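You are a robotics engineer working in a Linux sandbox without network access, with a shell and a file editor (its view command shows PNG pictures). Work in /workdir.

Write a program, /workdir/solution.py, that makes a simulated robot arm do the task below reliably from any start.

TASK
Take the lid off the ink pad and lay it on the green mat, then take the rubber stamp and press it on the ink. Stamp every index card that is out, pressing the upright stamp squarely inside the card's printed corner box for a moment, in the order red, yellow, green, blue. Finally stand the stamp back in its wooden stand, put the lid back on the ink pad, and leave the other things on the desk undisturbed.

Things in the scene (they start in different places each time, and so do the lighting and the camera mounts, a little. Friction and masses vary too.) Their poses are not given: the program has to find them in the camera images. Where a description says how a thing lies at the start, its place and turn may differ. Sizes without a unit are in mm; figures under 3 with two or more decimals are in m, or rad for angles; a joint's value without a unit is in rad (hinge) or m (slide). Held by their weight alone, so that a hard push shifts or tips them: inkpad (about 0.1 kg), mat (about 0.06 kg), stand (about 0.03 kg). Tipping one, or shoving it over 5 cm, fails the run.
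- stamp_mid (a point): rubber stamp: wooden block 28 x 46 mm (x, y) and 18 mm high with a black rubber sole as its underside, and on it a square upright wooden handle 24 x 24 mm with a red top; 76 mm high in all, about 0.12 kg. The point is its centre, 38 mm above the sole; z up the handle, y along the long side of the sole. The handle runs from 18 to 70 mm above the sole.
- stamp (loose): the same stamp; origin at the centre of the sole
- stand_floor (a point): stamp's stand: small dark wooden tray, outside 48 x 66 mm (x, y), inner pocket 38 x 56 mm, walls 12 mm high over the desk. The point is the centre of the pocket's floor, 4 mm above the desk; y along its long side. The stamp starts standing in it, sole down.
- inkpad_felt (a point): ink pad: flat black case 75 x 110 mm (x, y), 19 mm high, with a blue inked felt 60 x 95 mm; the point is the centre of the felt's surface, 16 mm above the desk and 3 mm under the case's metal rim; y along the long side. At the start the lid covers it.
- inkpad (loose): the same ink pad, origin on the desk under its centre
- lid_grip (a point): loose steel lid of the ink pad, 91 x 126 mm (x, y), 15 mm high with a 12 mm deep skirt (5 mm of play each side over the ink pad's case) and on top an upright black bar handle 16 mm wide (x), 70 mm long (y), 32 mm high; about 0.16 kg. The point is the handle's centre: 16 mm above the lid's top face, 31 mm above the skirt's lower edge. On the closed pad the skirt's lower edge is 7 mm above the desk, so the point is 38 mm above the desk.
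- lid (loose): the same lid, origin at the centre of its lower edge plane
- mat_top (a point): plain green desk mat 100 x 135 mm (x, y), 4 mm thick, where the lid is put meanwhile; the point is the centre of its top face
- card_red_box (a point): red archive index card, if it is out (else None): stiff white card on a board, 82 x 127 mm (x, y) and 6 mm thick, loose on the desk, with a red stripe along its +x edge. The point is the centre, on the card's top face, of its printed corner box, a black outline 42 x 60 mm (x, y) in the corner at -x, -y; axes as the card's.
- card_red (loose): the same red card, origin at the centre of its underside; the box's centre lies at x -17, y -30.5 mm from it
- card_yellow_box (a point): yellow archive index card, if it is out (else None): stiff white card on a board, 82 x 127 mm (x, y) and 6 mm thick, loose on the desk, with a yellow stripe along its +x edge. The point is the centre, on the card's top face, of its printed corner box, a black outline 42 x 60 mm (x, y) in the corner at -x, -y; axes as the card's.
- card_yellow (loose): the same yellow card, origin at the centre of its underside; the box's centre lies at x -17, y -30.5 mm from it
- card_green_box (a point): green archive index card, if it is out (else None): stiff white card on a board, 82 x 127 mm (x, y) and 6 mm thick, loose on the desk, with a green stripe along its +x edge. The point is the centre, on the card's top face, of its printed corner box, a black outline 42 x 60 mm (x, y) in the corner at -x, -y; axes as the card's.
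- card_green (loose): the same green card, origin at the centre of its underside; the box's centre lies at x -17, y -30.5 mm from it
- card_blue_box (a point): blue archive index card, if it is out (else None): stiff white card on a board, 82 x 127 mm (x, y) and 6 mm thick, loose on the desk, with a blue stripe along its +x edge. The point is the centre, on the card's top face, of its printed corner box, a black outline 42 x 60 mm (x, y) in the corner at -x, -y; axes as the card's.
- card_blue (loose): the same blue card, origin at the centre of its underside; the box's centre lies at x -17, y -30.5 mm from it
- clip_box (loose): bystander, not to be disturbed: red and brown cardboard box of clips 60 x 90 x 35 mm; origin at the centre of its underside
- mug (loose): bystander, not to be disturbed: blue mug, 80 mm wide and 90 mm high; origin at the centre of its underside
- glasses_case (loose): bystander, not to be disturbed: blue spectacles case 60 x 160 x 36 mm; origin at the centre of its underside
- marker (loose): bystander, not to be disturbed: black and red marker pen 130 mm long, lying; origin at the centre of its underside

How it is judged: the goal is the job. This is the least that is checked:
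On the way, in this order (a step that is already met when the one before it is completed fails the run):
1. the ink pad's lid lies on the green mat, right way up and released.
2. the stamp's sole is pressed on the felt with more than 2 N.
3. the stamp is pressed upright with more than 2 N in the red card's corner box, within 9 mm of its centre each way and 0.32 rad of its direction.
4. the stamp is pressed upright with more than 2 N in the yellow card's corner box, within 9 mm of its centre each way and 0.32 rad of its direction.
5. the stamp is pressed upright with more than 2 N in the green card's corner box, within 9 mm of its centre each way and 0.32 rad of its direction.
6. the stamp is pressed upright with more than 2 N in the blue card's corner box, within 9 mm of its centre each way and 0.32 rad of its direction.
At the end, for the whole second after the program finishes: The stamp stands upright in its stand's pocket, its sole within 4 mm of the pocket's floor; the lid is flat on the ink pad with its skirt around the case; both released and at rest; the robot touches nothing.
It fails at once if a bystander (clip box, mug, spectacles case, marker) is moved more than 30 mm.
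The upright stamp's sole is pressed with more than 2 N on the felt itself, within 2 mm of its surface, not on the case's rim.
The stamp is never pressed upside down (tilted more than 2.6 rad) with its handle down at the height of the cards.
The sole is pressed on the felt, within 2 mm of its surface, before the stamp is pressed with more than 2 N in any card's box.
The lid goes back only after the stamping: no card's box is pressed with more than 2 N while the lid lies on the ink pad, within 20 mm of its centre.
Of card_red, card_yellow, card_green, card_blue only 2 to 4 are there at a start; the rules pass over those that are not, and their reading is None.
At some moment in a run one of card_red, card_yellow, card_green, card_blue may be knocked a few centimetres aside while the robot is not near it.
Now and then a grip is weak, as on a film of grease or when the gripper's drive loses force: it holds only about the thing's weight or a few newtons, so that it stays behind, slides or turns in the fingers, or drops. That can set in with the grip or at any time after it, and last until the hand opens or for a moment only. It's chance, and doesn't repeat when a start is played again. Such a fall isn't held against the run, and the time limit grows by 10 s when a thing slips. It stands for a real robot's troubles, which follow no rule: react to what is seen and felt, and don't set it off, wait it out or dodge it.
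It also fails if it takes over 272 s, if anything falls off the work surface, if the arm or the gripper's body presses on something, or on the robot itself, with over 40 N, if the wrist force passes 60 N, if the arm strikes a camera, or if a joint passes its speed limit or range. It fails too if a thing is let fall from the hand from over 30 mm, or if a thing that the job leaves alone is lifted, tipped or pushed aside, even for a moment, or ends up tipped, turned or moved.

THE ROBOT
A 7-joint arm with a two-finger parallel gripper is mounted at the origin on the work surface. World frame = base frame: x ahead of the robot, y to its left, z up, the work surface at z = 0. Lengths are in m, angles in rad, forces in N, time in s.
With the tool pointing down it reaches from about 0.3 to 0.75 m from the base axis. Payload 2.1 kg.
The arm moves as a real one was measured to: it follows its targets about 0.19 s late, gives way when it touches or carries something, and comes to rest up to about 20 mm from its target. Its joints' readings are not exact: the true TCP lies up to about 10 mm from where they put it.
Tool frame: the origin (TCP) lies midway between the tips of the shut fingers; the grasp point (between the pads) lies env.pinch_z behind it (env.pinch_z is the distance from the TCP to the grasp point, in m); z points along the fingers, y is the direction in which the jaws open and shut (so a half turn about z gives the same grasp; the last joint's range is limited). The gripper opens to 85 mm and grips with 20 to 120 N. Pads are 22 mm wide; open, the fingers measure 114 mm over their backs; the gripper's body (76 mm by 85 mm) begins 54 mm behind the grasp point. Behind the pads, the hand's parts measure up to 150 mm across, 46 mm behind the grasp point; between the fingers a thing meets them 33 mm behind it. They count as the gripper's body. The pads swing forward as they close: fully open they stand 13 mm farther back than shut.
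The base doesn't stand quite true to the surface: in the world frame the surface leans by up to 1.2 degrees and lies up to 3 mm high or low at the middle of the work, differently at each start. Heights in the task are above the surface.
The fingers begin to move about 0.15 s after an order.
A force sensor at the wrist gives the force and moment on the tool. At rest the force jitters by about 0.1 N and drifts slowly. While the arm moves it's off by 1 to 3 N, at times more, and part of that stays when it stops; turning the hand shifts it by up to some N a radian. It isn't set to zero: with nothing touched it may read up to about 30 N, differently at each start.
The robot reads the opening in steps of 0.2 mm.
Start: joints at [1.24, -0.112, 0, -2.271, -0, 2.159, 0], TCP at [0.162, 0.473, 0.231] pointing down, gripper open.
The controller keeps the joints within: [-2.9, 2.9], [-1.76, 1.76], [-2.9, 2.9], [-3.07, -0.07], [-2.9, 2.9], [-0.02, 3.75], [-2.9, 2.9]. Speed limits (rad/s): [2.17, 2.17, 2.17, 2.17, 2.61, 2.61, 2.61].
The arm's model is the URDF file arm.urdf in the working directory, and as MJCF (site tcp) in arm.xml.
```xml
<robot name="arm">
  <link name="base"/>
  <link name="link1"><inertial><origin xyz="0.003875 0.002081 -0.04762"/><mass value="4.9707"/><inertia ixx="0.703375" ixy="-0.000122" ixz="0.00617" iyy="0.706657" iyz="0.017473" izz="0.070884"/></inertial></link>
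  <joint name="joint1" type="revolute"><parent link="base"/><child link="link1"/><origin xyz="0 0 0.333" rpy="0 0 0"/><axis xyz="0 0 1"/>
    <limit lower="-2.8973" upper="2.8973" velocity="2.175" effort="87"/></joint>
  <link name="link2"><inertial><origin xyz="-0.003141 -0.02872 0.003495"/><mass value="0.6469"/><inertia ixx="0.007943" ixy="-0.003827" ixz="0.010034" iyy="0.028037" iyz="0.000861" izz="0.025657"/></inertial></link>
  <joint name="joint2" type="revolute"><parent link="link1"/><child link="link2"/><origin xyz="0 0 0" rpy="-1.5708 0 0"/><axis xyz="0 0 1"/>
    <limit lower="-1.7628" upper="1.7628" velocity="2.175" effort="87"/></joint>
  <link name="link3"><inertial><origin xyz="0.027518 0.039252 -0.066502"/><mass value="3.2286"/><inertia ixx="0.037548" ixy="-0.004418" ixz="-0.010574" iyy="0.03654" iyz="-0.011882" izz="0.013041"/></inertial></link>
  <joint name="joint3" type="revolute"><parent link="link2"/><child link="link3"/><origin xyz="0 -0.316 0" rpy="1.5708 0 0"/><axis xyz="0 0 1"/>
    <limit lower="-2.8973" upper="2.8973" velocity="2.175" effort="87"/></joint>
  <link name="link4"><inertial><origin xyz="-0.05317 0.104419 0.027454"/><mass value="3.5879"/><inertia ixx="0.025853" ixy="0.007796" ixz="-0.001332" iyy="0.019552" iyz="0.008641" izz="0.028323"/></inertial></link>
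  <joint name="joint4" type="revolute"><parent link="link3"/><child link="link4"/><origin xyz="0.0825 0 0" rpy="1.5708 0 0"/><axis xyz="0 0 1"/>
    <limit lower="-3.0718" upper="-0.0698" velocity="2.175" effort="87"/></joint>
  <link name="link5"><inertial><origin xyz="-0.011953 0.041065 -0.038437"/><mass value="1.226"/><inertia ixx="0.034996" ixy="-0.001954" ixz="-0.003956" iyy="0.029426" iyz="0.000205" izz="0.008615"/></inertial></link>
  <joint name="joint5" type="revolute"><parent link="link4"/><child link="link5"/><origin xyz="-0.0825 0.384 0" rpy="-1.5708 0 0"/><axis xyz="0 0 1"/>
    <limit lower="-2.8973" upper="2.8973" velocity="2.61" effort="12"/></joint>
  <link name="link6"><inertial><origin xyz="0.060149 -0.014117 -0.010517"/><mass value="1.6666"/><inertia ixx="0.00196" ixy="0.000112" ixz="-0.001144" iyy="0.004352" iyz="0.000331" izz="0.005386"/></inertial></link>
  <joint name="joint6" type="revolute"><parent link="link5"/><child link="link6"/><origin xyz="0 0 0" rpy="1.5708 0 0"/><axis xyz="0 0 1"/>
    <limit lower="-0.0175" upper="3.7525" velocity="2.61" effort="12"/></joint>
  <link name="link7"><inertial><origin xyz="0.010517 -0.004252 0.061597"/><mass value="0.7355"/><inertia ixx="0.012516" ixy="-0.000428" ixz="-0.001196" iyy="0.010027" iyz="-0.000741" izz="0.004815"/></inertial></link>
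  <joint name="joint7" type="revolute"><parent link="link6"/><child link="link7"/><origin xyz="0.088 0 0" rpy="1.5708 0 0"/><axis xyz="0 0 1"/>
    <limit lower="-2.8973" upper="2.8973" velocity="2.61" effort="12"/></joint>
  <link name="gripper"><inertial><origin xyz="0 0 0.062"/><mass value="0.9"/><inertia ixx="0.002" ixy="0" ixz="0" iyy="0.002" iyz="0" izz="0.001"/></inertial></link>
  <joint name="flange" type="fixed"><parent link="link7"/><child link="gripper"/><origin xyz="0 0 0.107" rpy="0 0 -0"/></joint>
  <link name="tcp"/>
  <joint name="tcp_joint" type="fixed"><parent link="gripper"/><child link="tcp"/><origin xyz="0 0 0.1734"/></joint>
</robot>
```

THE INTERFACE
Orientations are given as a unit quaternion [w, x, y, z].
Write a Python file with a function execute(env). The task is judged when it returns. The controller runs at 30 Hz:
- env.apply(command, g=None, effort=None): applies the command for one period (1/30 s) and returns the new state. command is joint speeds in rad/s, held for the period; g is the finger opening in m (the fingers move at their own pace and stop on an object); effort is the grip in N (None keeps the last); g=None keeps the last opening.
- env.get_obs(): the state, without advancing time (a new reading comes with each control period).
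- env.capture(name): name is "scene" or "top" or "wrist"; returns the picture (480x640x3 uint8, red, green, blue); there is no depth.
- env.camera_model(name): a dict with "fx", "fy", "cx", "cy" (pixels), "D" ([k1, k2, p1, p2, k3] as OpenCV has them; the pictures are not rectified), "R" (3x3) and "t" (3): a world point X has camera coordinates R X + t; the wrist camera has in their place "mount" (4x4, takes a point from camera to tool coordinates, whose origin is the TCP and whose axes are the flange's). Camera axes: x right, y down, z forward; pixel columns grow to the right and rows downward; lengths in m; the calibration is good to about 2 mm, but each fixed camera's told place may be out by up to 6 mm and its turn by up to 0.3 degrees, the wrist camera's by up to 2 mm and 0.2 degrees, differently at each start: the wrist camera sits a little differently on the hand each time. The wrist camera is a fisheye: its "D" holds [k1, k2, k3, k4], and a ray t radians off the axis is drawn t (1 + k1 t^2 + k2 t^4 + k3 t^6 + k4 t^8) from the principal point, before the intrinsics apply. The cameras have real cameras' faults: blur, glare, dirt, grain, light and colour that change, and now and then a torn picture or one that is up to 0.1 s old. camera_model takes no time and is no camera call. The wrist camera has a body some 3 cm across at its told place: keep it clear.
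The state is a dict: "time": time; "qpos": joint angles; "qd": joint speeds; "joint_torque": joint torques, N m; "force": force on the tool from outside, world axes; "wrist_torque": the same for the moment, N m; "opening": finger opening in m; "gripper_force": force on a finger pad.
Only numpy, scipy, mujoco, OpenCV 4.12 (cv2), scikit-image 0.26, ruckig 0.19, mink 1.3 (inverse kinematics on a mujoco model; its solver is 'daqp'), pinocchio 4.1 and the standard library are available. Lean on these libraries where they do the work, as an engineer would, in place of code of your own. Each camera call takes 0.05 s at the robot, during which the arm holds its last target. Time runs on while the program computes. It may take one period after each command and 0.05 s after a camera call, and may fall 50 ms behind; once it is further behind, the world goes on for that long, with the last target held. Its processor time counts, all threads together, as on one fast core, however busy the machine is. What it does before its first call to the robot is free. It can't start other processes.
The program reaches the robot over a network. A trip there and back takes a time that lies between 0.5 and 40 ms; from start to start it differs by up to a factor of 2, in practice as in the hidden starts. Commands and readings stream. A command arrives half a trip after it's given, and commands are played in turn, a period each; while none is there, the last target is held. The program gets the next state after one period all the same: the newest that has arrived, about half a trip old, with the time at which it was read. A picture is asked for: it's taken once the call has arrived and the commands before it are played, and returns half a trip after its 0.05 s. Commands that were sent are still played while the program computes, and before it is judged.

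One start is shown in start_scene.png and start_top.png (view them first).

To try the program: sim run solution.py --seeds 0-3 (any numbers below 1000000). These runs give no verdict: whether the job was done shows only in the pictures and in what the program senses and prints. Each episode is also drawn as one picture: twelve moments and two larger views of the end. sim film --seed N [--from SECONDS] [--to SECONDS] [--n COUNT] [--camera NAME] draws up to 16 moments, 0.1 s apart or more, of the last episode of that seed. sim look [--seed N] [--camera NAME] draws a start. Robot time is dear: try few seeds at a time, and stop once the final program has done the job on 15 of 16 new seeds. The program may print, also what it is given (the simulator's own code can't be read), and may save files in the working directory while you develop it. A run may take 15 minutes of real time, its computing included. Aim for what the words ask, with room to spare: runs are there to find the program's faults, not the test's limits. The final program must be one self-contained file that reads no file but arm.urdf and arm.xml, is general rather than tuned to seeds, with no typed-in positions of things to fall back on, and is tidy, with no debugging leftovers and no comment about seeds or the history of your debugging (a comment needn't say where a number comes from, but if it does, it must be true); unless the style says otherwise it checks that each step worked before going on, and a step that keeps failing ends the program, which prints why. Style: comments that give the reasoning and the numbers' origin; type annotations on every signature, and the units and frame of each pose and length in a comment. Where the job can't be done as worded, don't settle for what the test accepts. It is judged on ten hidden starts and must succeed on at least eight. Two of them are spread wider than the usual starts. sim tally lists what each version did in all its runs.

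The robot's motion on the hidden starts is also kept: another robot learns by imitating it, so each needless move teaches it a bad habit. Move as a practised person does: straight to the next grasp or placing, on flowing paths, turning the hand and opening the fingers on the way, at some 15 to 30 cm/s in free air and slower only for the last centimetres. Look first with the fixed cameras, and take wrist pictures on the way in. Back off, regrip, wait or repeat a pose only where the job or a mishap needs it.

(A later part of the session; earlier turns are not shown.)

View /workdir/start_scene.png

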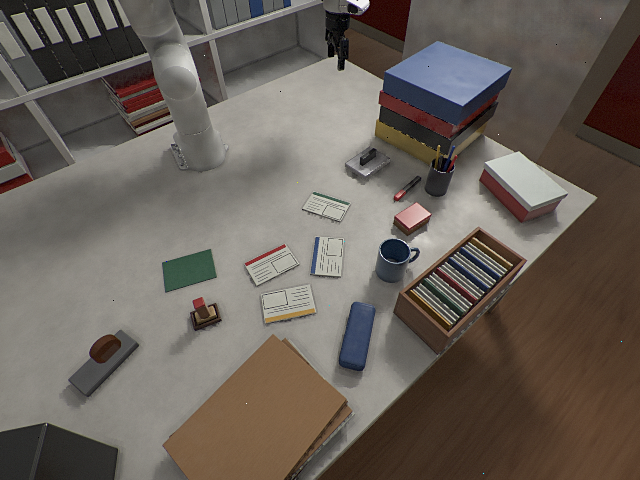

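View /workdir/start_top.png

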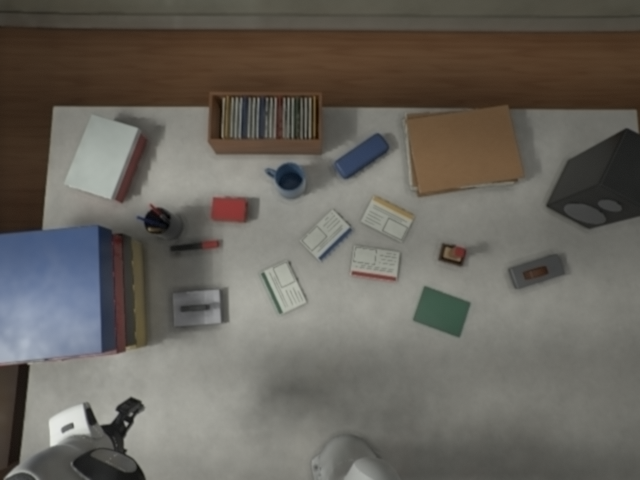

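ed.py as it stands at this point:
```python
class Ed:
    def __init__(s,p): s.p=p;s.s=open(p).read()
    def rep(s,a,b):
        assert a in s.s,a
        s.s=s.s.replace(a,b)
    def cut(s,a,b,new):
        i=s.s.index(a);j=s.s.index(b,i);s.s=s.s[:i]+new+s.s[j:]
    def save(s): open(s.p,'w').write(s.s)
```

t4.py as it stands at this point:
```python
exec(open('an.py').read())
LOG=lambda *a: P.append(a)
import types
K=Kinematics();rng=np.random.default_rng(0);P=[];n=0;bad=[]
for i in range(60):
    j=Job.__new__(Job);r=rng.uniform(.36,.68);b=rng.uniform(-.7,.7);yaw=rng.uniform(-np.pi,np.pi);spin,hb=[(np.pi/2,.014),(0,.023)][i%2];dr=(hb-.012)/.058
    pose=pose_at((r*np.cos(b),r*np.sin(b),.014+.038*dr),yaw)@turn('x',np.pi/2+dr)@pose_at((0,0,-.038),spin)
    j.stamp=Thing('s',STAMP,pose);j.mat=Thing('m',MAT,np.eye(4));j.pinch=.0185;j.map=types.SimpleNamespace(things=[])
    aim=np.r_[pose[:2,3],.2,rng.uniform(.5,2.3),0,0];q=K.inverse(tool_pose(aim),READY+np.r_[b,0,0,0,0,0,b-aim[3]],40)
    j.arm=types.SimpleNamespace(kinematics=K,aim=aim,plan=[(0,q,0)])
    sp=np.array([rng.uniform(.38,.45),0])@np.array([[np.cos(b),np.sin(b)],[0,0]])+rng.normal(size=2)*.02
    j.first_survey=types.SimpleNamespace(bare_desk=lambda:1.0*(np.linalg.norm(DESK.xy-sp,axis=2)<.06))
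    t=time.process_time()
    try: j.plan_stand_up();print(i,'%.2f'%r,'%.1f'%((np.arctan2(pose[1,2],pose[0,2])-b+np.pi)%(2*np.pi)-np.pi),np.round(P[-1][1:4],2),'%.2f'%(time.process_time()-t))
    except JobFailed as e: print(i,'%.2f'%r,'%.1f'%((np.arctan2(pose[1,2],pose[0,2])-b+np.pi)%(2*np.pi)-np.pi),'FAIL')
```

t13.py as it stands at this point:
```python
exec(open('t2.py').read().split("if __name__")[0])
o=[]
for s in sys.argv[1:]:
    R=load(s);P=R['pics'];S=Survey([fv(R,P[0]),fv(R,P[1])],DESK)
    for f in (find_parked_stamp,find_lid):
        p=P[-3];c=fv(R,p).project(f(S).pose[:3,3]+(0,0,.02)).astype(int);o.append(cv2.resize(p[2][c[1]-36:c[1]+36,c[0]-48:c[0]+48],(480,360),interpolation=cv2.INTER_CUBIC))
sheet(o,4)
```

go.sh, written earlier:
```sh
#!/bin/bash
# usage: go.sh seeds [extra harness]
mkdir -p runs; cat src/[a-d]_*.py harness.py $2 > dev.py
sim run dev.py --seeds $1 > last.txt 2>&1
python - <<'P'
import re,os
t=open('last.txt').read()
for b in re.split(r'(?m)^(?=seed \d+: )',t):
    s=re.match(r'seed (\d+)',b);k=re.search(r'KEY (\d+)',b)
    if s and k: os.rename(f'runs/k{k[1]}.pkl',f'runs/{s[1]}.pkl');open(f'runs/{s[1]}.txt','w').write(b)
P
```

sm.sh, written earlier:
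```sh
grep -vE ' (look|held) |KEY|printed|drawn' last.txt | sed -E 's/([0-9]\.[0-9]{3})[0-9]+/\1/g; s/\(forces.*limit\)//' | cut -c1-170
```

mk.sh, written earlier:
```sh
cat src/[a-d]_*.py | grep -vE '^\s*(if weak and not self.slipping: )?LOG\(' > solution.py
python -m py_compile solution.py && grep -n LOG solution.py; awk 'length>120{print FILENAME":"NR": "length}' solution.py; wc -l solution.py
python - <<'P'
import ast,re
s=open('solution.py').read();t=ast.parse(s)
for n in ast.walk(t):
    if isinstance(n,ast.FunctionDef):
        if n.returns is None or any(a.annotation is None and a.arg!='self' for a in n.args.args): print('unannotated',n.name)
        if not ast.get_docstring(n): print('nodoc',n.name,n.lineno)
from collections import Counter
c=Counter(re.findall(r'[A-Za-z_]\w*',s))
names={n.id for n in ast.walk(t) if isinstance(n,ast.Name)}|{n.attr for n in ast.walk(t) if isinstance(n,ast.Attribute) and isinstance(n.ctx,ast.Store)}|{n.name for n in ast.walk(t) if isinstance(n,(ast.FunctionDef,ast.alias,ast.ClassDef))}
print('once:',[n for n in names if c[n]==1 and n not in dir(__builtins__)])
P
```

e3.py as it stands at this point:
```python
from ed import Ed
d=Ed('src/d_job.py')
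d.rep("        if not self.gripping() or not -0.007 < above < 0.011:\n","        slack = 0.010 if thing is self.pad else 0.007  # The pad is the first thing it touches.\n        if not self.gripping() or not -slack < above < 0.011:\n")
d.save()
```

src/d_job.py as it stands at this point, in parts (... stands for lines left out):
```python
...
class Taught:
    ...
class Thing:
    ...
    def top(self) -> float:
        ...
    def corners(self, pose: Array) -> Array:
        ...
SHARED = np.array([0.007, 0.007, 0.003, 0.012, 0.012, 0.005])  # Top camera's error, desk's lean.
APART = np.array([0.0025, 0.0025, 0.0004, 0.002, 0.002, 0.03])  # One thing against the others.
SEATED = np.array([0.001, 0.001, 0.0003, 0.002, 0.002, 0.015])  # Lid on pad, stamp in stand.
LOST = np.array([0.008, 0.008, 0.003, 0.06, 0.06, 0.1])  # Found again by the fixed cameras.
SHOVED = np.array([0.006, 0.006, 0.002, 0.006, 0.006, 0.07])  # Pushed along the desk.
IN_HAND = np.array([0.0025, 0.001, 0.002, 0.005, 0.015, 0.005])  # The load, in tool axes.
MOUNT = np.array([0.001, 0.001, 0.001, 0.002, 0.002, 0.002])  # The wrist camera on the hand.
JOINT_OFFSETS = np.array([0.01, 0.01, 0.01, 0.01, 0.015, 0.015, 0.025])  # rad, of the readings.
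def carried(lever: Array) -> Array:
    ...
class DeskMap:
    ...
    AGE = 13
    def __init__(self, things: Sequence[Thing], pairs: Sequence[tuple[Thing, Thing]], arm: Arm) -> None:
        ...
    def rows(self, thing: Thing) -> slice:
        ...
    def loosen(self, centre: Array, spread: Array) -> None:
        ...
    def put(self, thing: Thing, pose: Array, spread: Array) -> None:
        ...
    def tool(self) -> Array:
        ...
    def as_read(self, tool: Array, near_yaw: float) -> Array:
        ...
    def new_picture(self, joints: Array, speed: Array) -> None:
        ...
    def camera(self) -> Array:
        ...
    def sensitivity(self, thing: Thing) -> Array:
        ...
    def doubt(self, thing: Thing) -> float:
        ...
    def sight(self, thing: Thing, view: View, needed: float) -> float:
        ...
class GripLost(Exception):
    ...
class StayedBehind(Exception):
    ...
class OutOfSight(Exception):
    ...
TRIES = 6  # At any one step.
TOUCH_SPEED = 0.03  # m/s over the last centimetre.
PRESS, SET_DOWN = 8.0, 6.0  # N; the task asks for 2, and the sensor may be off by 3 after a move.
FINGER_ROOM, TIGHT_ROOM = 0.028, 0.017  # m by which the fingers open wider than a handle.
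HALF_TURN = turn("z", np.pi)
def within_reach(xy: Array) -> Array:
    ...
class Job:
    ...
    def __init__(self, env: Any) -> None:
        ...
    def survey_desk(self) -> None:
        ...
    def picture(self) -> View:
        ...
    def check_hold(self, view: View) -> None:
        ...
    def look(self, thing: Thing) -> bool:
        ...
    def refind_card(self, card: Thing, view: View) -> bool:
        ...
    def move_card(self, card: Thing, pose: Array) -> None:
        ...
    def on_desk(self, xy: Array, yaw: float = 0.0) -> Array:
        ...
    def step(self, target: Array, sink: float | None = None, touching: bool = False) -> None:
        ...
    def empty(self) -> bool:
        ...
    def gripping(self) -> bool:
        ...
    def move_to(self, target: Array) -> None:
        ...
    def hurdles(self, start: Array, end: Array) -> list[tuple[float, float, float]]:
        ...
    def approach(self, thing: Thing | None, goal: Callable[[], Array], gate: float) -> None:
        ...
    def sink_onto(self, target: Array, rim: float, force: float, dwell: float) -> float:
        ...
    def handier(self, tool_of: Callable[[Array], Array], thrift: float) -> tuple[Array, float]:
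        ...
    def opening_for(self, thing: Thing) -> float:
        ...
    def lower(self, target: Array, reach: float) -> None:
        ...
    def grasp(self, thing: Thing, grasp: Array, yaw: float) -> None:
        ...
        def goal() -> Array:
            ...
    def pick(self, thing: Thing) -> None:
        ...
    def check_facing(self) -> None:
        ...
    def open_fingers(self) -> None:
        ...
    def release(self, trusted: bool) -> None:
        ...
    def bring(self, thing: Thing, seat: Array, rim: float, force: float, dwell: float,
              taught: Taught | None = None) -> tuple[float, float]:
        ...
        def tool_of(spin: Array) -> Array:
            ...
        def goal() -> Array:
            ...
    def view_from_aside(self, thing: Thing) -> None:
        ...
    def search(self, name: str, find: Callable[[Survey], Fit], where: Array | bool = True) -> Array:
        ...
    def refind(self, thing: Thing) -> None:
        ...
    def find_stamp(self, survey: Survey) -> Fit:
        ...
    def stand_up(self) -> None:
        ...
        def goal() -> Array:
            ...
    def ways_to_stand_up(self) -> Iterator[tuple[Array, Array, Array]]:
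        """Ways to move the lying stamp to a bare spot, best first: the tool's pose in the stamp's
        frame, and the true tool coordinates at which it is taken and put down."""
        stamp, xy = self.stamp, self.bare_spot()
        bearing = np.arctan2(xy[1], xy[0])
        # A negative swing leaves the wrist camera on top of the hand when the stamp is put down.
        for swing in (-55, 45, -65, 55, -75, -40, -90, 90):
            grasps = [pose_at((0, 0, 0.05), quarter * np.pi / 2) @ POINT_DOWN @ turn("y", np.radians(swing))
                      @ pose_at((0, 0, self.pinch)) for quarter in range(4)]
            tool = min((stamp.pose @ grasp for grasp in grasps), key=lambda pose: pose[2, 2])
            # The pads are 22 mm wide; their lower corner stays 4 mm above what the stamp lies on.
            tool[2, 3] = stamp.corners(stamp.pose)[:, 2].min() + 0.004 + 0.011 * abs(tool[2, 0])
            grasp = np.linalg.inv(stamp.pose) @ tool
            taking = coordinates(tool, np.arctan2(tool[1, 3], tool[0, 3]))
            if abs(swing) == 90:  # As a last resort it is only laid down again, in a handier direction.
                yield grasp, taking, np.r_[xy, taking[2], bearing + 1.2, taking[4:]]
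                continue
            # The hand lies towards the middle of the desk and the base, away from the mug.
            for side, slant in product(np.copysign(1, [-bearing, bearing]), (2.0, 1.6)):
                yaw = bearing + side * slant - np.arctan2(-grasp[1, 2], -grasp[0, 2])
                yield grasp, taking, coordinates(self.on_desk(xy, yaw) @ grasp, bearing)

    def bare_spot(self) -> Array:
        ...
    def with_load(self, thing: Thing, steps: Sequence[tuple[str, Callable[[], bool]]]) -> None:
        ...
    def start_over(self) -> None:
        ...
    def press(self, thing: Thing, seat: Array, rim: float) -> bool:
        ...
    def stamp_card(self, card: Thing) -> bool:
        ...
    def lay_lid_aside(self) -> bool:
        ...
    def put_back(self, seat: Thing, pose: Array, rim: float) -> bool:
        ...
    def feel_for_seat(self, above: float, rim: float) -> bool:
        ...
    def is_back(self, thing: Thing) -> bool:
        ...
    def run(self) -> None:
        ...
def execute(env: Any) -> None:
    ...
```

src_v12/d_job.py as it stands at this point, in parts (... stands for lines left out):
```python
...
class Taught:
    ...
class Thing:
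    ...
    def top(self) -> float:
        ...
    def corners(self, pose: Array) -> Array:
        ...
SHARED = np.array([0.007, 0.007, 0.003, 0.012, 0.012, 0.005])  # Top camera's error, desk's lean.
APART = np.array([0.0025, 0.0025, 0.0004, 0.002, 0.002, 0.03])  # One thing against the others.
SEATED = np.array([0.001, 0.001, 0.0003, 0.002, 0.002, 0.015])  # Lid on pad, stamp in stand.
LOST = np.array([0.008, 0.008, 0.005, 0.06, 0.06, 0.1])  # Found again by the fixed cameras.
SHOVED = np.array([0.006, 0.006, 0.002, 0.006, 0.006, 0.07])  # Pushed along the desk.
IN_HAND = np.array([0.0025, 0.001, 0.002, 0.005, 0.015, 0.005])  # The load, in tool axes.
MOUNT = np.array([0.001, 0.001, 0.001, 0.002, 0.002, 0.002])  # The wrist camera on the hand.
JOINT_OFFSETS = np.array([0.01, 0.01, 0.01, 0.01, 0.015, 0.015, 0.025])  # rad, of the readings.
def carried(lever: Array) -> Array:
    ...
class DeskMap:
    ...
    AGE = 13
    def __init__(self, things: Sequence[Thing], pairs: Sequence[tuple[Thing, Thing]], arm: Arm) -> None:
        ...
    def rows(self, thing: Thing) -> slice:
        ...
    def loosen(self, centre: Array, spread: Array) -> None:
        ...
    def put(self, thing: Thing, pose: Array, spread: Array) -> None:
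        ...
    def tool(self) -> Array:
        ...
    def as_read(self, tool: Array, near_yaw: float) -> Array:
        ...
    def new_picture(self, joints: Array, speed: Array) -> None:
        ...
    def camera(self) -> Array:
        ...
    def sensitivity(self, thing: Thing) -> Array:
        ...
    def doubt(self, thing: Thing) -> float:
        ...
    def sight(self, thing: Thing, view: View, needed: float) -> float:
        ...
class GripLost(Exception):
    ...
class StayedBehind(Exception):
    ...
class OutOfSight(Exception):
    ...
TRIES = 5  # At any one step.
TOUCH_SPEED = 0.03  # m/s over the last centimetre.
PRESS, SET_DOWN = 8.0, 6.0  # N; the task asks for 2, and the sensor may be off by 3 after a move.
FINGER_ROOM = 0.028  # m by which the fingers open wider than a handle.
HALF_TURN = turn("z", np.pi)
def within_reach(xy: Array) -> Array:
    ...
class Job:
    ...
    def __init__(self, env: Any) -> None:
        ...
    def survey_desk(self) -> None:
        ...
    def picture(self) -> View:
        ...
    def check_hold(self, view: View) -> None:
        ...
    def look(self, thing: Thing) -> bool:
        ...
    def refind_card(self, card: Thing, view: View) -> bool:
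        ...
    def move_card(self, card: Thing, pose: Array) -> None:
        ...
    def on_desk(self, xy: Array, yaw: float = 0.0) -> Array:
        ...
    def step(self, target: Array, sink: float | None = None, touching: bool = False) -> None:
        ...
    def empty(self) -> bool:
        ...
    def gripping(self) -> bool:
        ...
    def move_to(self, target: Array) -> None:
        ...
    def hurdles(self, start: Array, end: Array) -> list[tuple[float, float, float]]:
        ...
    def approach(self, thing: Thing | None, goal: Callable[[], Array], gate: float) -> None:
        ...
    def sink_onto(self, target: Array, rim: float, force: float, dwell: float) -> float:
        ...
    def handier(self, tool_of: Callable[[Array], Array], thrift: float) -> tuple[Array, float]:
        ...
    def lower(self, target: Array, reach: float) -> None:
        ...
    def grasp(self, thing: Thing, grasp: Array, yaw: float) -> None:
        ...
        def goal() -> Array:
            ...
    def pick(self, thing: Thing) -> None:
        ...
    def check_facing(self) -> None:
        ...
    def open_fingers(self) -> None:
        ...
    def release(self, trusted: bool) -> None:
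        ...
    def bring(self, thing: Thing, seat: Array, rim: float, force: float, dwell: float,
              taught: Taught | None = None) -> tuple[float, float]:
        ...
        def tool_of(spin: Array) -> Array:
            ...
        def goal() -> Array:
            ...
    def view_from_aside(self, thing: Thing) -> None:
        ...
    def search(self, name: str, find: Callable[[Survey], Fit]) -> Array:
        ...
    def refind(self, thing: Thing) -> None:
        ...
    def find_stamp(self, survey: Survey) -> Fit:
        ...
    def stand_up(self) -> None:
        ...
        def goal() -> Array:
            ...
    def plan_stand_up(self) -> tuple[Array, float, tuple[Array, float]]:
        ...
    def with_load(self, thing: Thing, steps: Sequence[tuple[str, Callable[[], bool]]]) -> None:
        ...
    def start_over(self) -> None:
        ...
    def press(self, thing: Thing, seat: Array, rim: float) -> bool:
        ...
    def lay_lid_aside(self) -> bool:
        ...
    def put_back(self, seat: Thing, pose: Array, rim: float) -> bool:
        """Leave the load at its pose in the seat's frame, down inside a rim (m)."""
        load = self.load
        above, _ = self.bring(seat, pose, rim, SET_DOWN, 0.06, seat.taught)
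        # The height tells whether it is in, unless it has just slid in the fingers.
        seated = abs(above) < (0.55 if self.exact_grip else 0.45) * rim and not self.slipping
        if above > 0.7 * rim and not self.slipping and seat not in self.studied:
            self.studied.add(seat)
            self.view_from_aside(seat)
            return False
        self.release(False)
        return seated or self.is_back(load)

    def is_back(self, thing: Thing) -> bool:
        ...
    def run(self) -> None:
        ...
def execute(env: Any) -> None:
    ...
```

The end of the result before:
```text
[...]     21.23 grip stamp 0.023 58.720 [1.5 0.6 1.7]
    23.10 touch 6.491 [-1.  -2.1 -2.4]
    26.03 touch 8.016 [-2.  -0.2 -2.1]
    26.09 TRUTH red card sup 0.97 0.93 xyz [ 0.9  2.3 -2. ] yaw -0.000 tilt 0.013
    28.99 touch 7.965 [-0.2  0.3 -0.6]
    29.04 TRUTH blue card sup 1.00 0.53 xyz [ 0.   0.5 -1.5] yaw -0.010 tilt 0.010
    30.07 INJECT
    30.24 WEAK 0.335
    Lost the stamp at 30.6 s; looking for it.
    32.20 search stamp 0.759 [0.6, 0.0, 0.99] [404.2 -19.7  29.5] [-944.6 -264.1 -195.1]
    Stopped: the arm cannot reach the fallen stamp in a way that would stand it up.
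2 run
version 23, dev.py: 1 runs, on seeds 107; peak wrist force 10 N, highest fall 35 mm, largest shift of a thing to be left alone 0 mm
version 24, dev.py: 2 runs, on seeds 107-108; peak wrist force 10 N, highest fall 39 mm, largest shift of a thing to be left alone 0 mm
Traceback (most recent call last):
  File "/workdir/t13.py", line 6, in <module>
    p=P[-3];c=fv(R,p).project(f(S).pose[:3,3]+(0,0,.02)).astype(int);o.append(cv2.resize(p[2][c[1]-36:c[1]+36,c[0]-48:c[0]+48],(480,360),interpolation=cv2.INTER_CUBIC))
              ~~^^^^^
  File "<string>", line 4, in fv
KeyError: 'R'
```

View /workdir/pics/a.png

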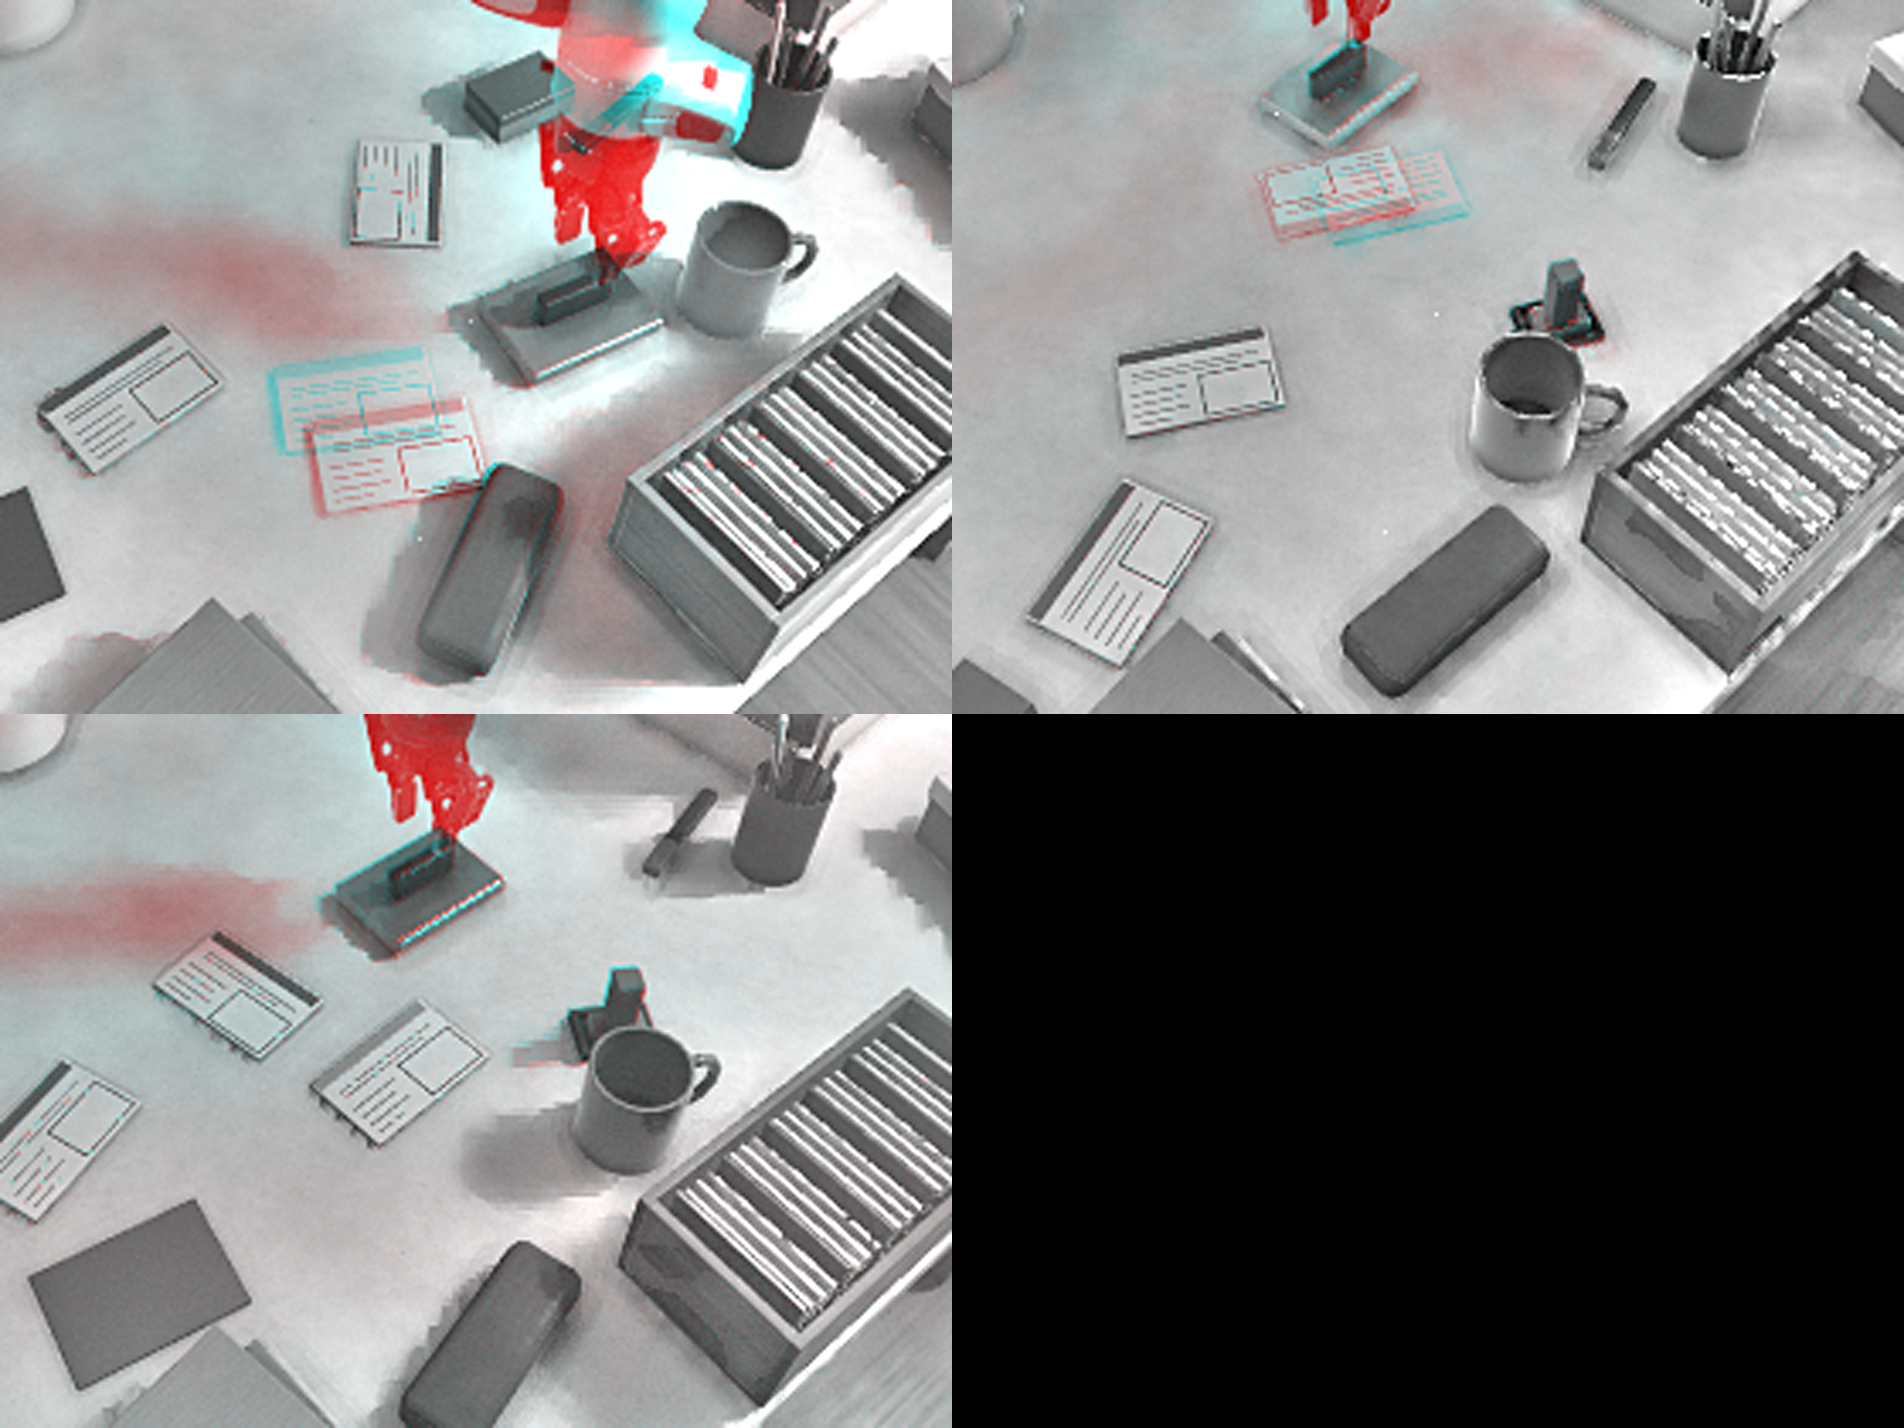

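```bash
cd /workdir && export OMP_NUM_THREADS=1 && cat > e13.py <<'E'
from ed import Ed
d=Ed('src/d_job.py')
d.rep("for swing in (-55, 45, -65, 55, -75, -40, -90, 90):","for swing in (-55, 45, -65, 55, -75, -40, -90, 90, -105, 105, -120, 80):  # Degrees from the handle.")
d.rep("if abs(swing) == 90:  #","if abs(swing) >= 80:  #")
d.rep("(0.55 if self.exact_grip else 0.45) * rim","(0.55 if self.exact_grip else 0.25) * rim")
d.save()
E
python e13.py; cat > t4.py <<'E'
exec(open('an.py').read())
import types
K=Kinematics();rng=np.random.default_rng(1);from collections import Counter;C=Counter()
for i in range(160):
    j=Job.__new__(Job);r=rng.uniform(.33,.7);b=rng.uniform(-.7,.7);yaw=b-np.pi/2+rng.uniform(-.7,.7) if i%4<2 else rng.uniform(-np.pi,np.pi);spin,hb=[(np.pi/2,.014),(0,.023)][i%2];dr=(hb-.012)/.058
    pose=pose_at((r*np.cos(b),r*np.sin(b),.014+.038*dr),yaw)@turn('x',np.pi/2+dr)@pose_at((0,0,-.038),spin)
    j.stamp=Thing('s',STAMP,pose);j.mat=Thing('m',MAT,np.eye(4));j.pinch=.0185
    aim=np.r_[pose[:2,3]+rng.normal(size=2)*.02,.2,rng.uniform(.5,1.9),0,0];q=K.inverse(tool_pose(aim),READY+np.r_[b,0,0,0,0,0,b-aim[3]],40)
    sp=rng.uniform(.38,.54)*np.array([np.cos(b+.2),np.sin(b+.2)]);j.bare_spot=lambda:sp
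    for n,(g,t,p) in enumerate(j.ways_to_stand_up()):
        over=[np.r_[v[:2],.13,v[3:]] for v in(t,p)]
        if K.can_follow([aim,over[0],t,*over,p],q): C[n//4 if n<24 else n]+=1;break
    else: print('FAIL r %.2f dir %.1f droop %.2f'%(r,(np.arctan2(pose[1,2],pose[0,2])-b+np.pi)%(2*np.pi)-np.pi,dr))
print(C)
E
python t4.py; python t13.py 107
```

View /workdir/pics/a.png

```text
Counter({1: 56, 0: 38, 26: 36, 24: 9, 28: 6, 5: 5, 4: 4, 25: 4, 2: 2})
```

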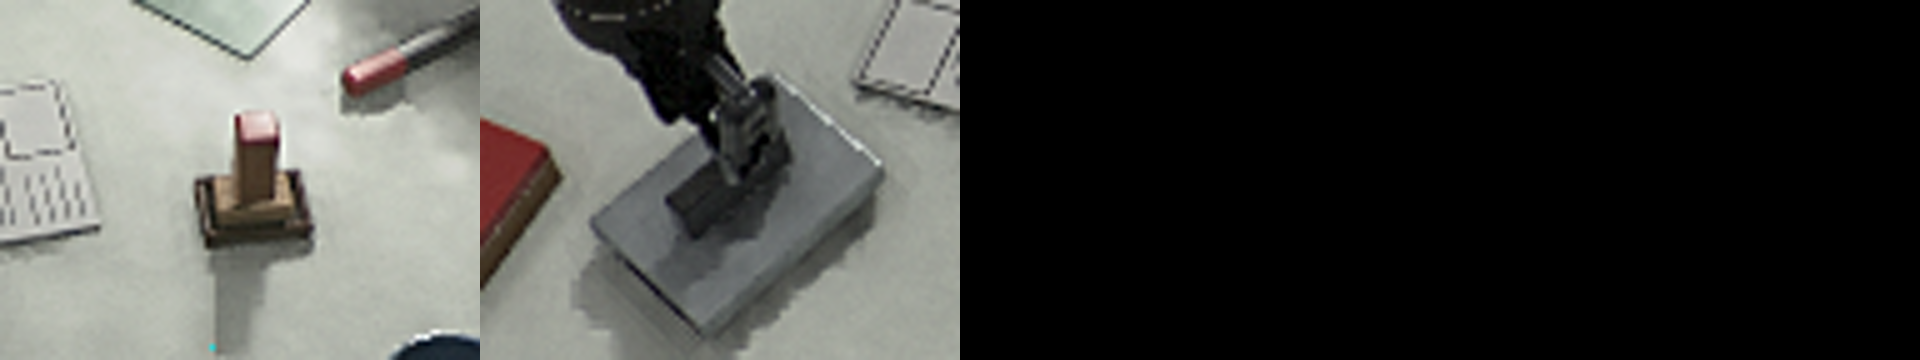

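```bash
cd /workdir && export OMP_NUM_THREADS=1 && python - <<'E'
from ed import Ed
d=Ed('src/d_job.py')
d.rep("-90, 90, -105, 105, -120, 80):","-90, 90, -105, -120):");d.rep("abs(swing) >= 80","abs(swing) >= 90");d.save()
E
./go.sh 108,109 x_d2.py; sh sm.sh | grep -vE 'Done at|TRUTH'; sim tally | tail -2; sh mk.sh; python t13.py 108 109
```

View /workdir/pics/a.png

```text
seed 108: ran (74.96 s, 1.72 s of it while the program computed)
  peaks : {'wrist_N': 13.08, 'joint_speed': 0.75}
    2.96 grip lid 0.014 58.962 [-0.6 -0.4  1.2]
    5.30 touch 5.602 [1.  0.3 1.1]
    9.82 grip stamp 0.022 58.429 [ 0.  -0.8  0.9]
    10.08 WEAK 12.498
    The grip on the stamp is weak at 10.1 s; gripping anew.
    10.68 grip stamp 0.022 59.058 [ 0.4  0.7 -1.4]
    11.88 INJECT
    12.05 WEAK 4.905
    Lost the stamp at 12.4 s; looking for it.
    14.01 search stamp 0.693 [0.71, 0.25, 0.8] [ 452.  -137.1   17.1] [998.7 -39.2 -33.6]
    14.01 plan [ 488.3 -138.5   11.8  -36.8  819.     3.3] [  452.1  -137.6    34.2 -1438.5  -779.9     6.6]
    17.25 grip stamp 0.022 60.944 [0.7 0.2 0.6]
    22.67 touch 11.017 [-0.1  0.9 -0.8]
    27.32 grip stamp 0.022 58.772 [0.1 0.1 1.4]
    28.19 facing [101.   20.3]
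    31.58 touch 9.367 [ 1.2 -0.1  2.7]
    34.35 touch 7.330 [-1.6 -1.9  1.4]
    37.27 touch 7.797 [-0.  -1.1 -0.5]
    38.36 INJECT
    38.52 WEAK 0.379
    Lost the stamp at 38.9 s; looking for it.
    40.48 search stamp 0.696 [0.55, 0.0, 0.91] [412.5  14.8  27.2] [-937.1 -292.5 -190.7]
    40.48 plan [359.8  -1.5   8.5 306.  331.7   6.9] [ 412.    16.     8.5 1238.8  331.7    6.9]
    43.38 grip stamp 0.022 58.938 [0.7 0.8 1.6]
    47.47 touch 4.345 [ 1.4  0.2 -1.3]
    48.67 plan [ 420.5   33.    11.9 1237.3 -795.7   -1.5] [ 435.9   61.8   37.2 2146.9  958.3  -11.3]
    51.49 grip stamp 0.022 60.081 [-0.8  0.5  1.3]
    56.74 touch 11.406 [-1.1  0.9  0.2]
    60.29 grip stamp 0.022 59.433 [ 0.1 -1.   1.3]
    61.17 facing [102.  20.]
    65.30 touch 5.748 [-0.6 -0.1 -1.2]
    70.07 grip lid 0.014 61.151 [0.7 1.3 2. ]
    72.60 touch 4.322 [0.8 0.  1.1]
    DONE
seed 109: ran (77.99 s, 2.38 s of it while the program computed)
  peaks : {'wrist_N': 9.84, 'joint_speed': 0.71}
    3.12 grip lid 0.014 60.840 [0.4 0.  1. ]
    5.42 touch 7.309 [-0.5 -0.1  1. ]
    9.83 grip stamp 0.022 59.629 [ 1.5 -0.6  1.7]
    14.88 touch 6.417 [-0.2 -1.  -0.6]
    16.11 INJECT
    16.27 WEAK 3.391
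    Lost the stamp at 16.6 s; looking for it.
    18.27 search stamp 0.551 [0.25, 0.0, 0.76] [518.6  91.1  19.6] [-135.3 -989.4  -52.2]
    20.11 search stamp 0.581 [0.55, 0.31, 0.66] [518.6  85.7  27.4] [ -98.3 -976.9 -189.8]
    20.11 plan [ 514.9   50.2   12.5 1468.1 -801.8    4.2] [ 523.7   70.4   36.6 2147.8  976.4    3.3]
    23.19 grip stamp 0.022 59.271 [-1.1 -0.4  1. ]
    28.57 touch 7.067 [-0.5  1.2  0.1]
    32.13 grip stamp 0.023 58.447 [-0.3 -0.2  2. ]
    33.00 facing [82.  10.6]
    35.54 touch 9.353 [0.3 0.1 0.7]
    37.87 touch 7.872 [-1.   1.6  0.4]
    41.06 touch 7.657 [ 1.   0.4 -0.2]
    42.14 INJECT
    42.31 WEAK 2.401
    Lost the stamp at 42.7 s; looking for it.
    44.23 search stamp 0.750 [0.67, 0.45, 0.84] [719.2 -19.3  29.4] [ 940.8 -282.4 -187.7]
    44.23 plan [ 767.5  -34.     8.3 2852.1   73.     8.1] [ 544.    60.     8.3 1309.9   73.     8.1]
    47.51 grip stamp 0.022 60.006 [-1.7  0.6  2.9]
    52.12 touch 6.212 [ 1.5  0.3 -4.1]
    53.33 plan [ 549.3   73.4   11.2 1310.3 -798.3    4.4] [ 543.7   82.6   37.  2165.3  976.4    4.6]
    55.75 grip stamp 0.022 60.055 [-1.1 -0.9  1.6]
    61.07 touch 7.213 [-0.2  0.6 -0.8]
    64.59 grip stamp 0.023 58.506 [-0.1 -0.3  2.1]
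    65.46 facing [82.   8.3]
    68.59 touch 4.615 [-0.4 -0.  -2.9]
    72.88 grip lid 0.014 60.343 [-0.5  0.3  1.8]
    75.58 touch 5.684 [ 0.6  0.3 -1.8]
    DONE
2 run
version 24, dev.py: 2 runs, on seeds 107-108; peak wrist force 10 N, highest fall 39 mm, largest shift of a thing to be left alone 0 mm
version 25, dev.py: 2 runs, on seeds 108-109; peak wrist force 13 N, highest fall 83 mm, largest shift of a thing to be left alone 34 mm
1647 solution.py
once: ['target_velocity', 'control_interface', 'annotations', 'execute', 'synchronization', 'target_position', 'max_velocity', 'max_acceleration', 'max_jerk', 'numpy']
```

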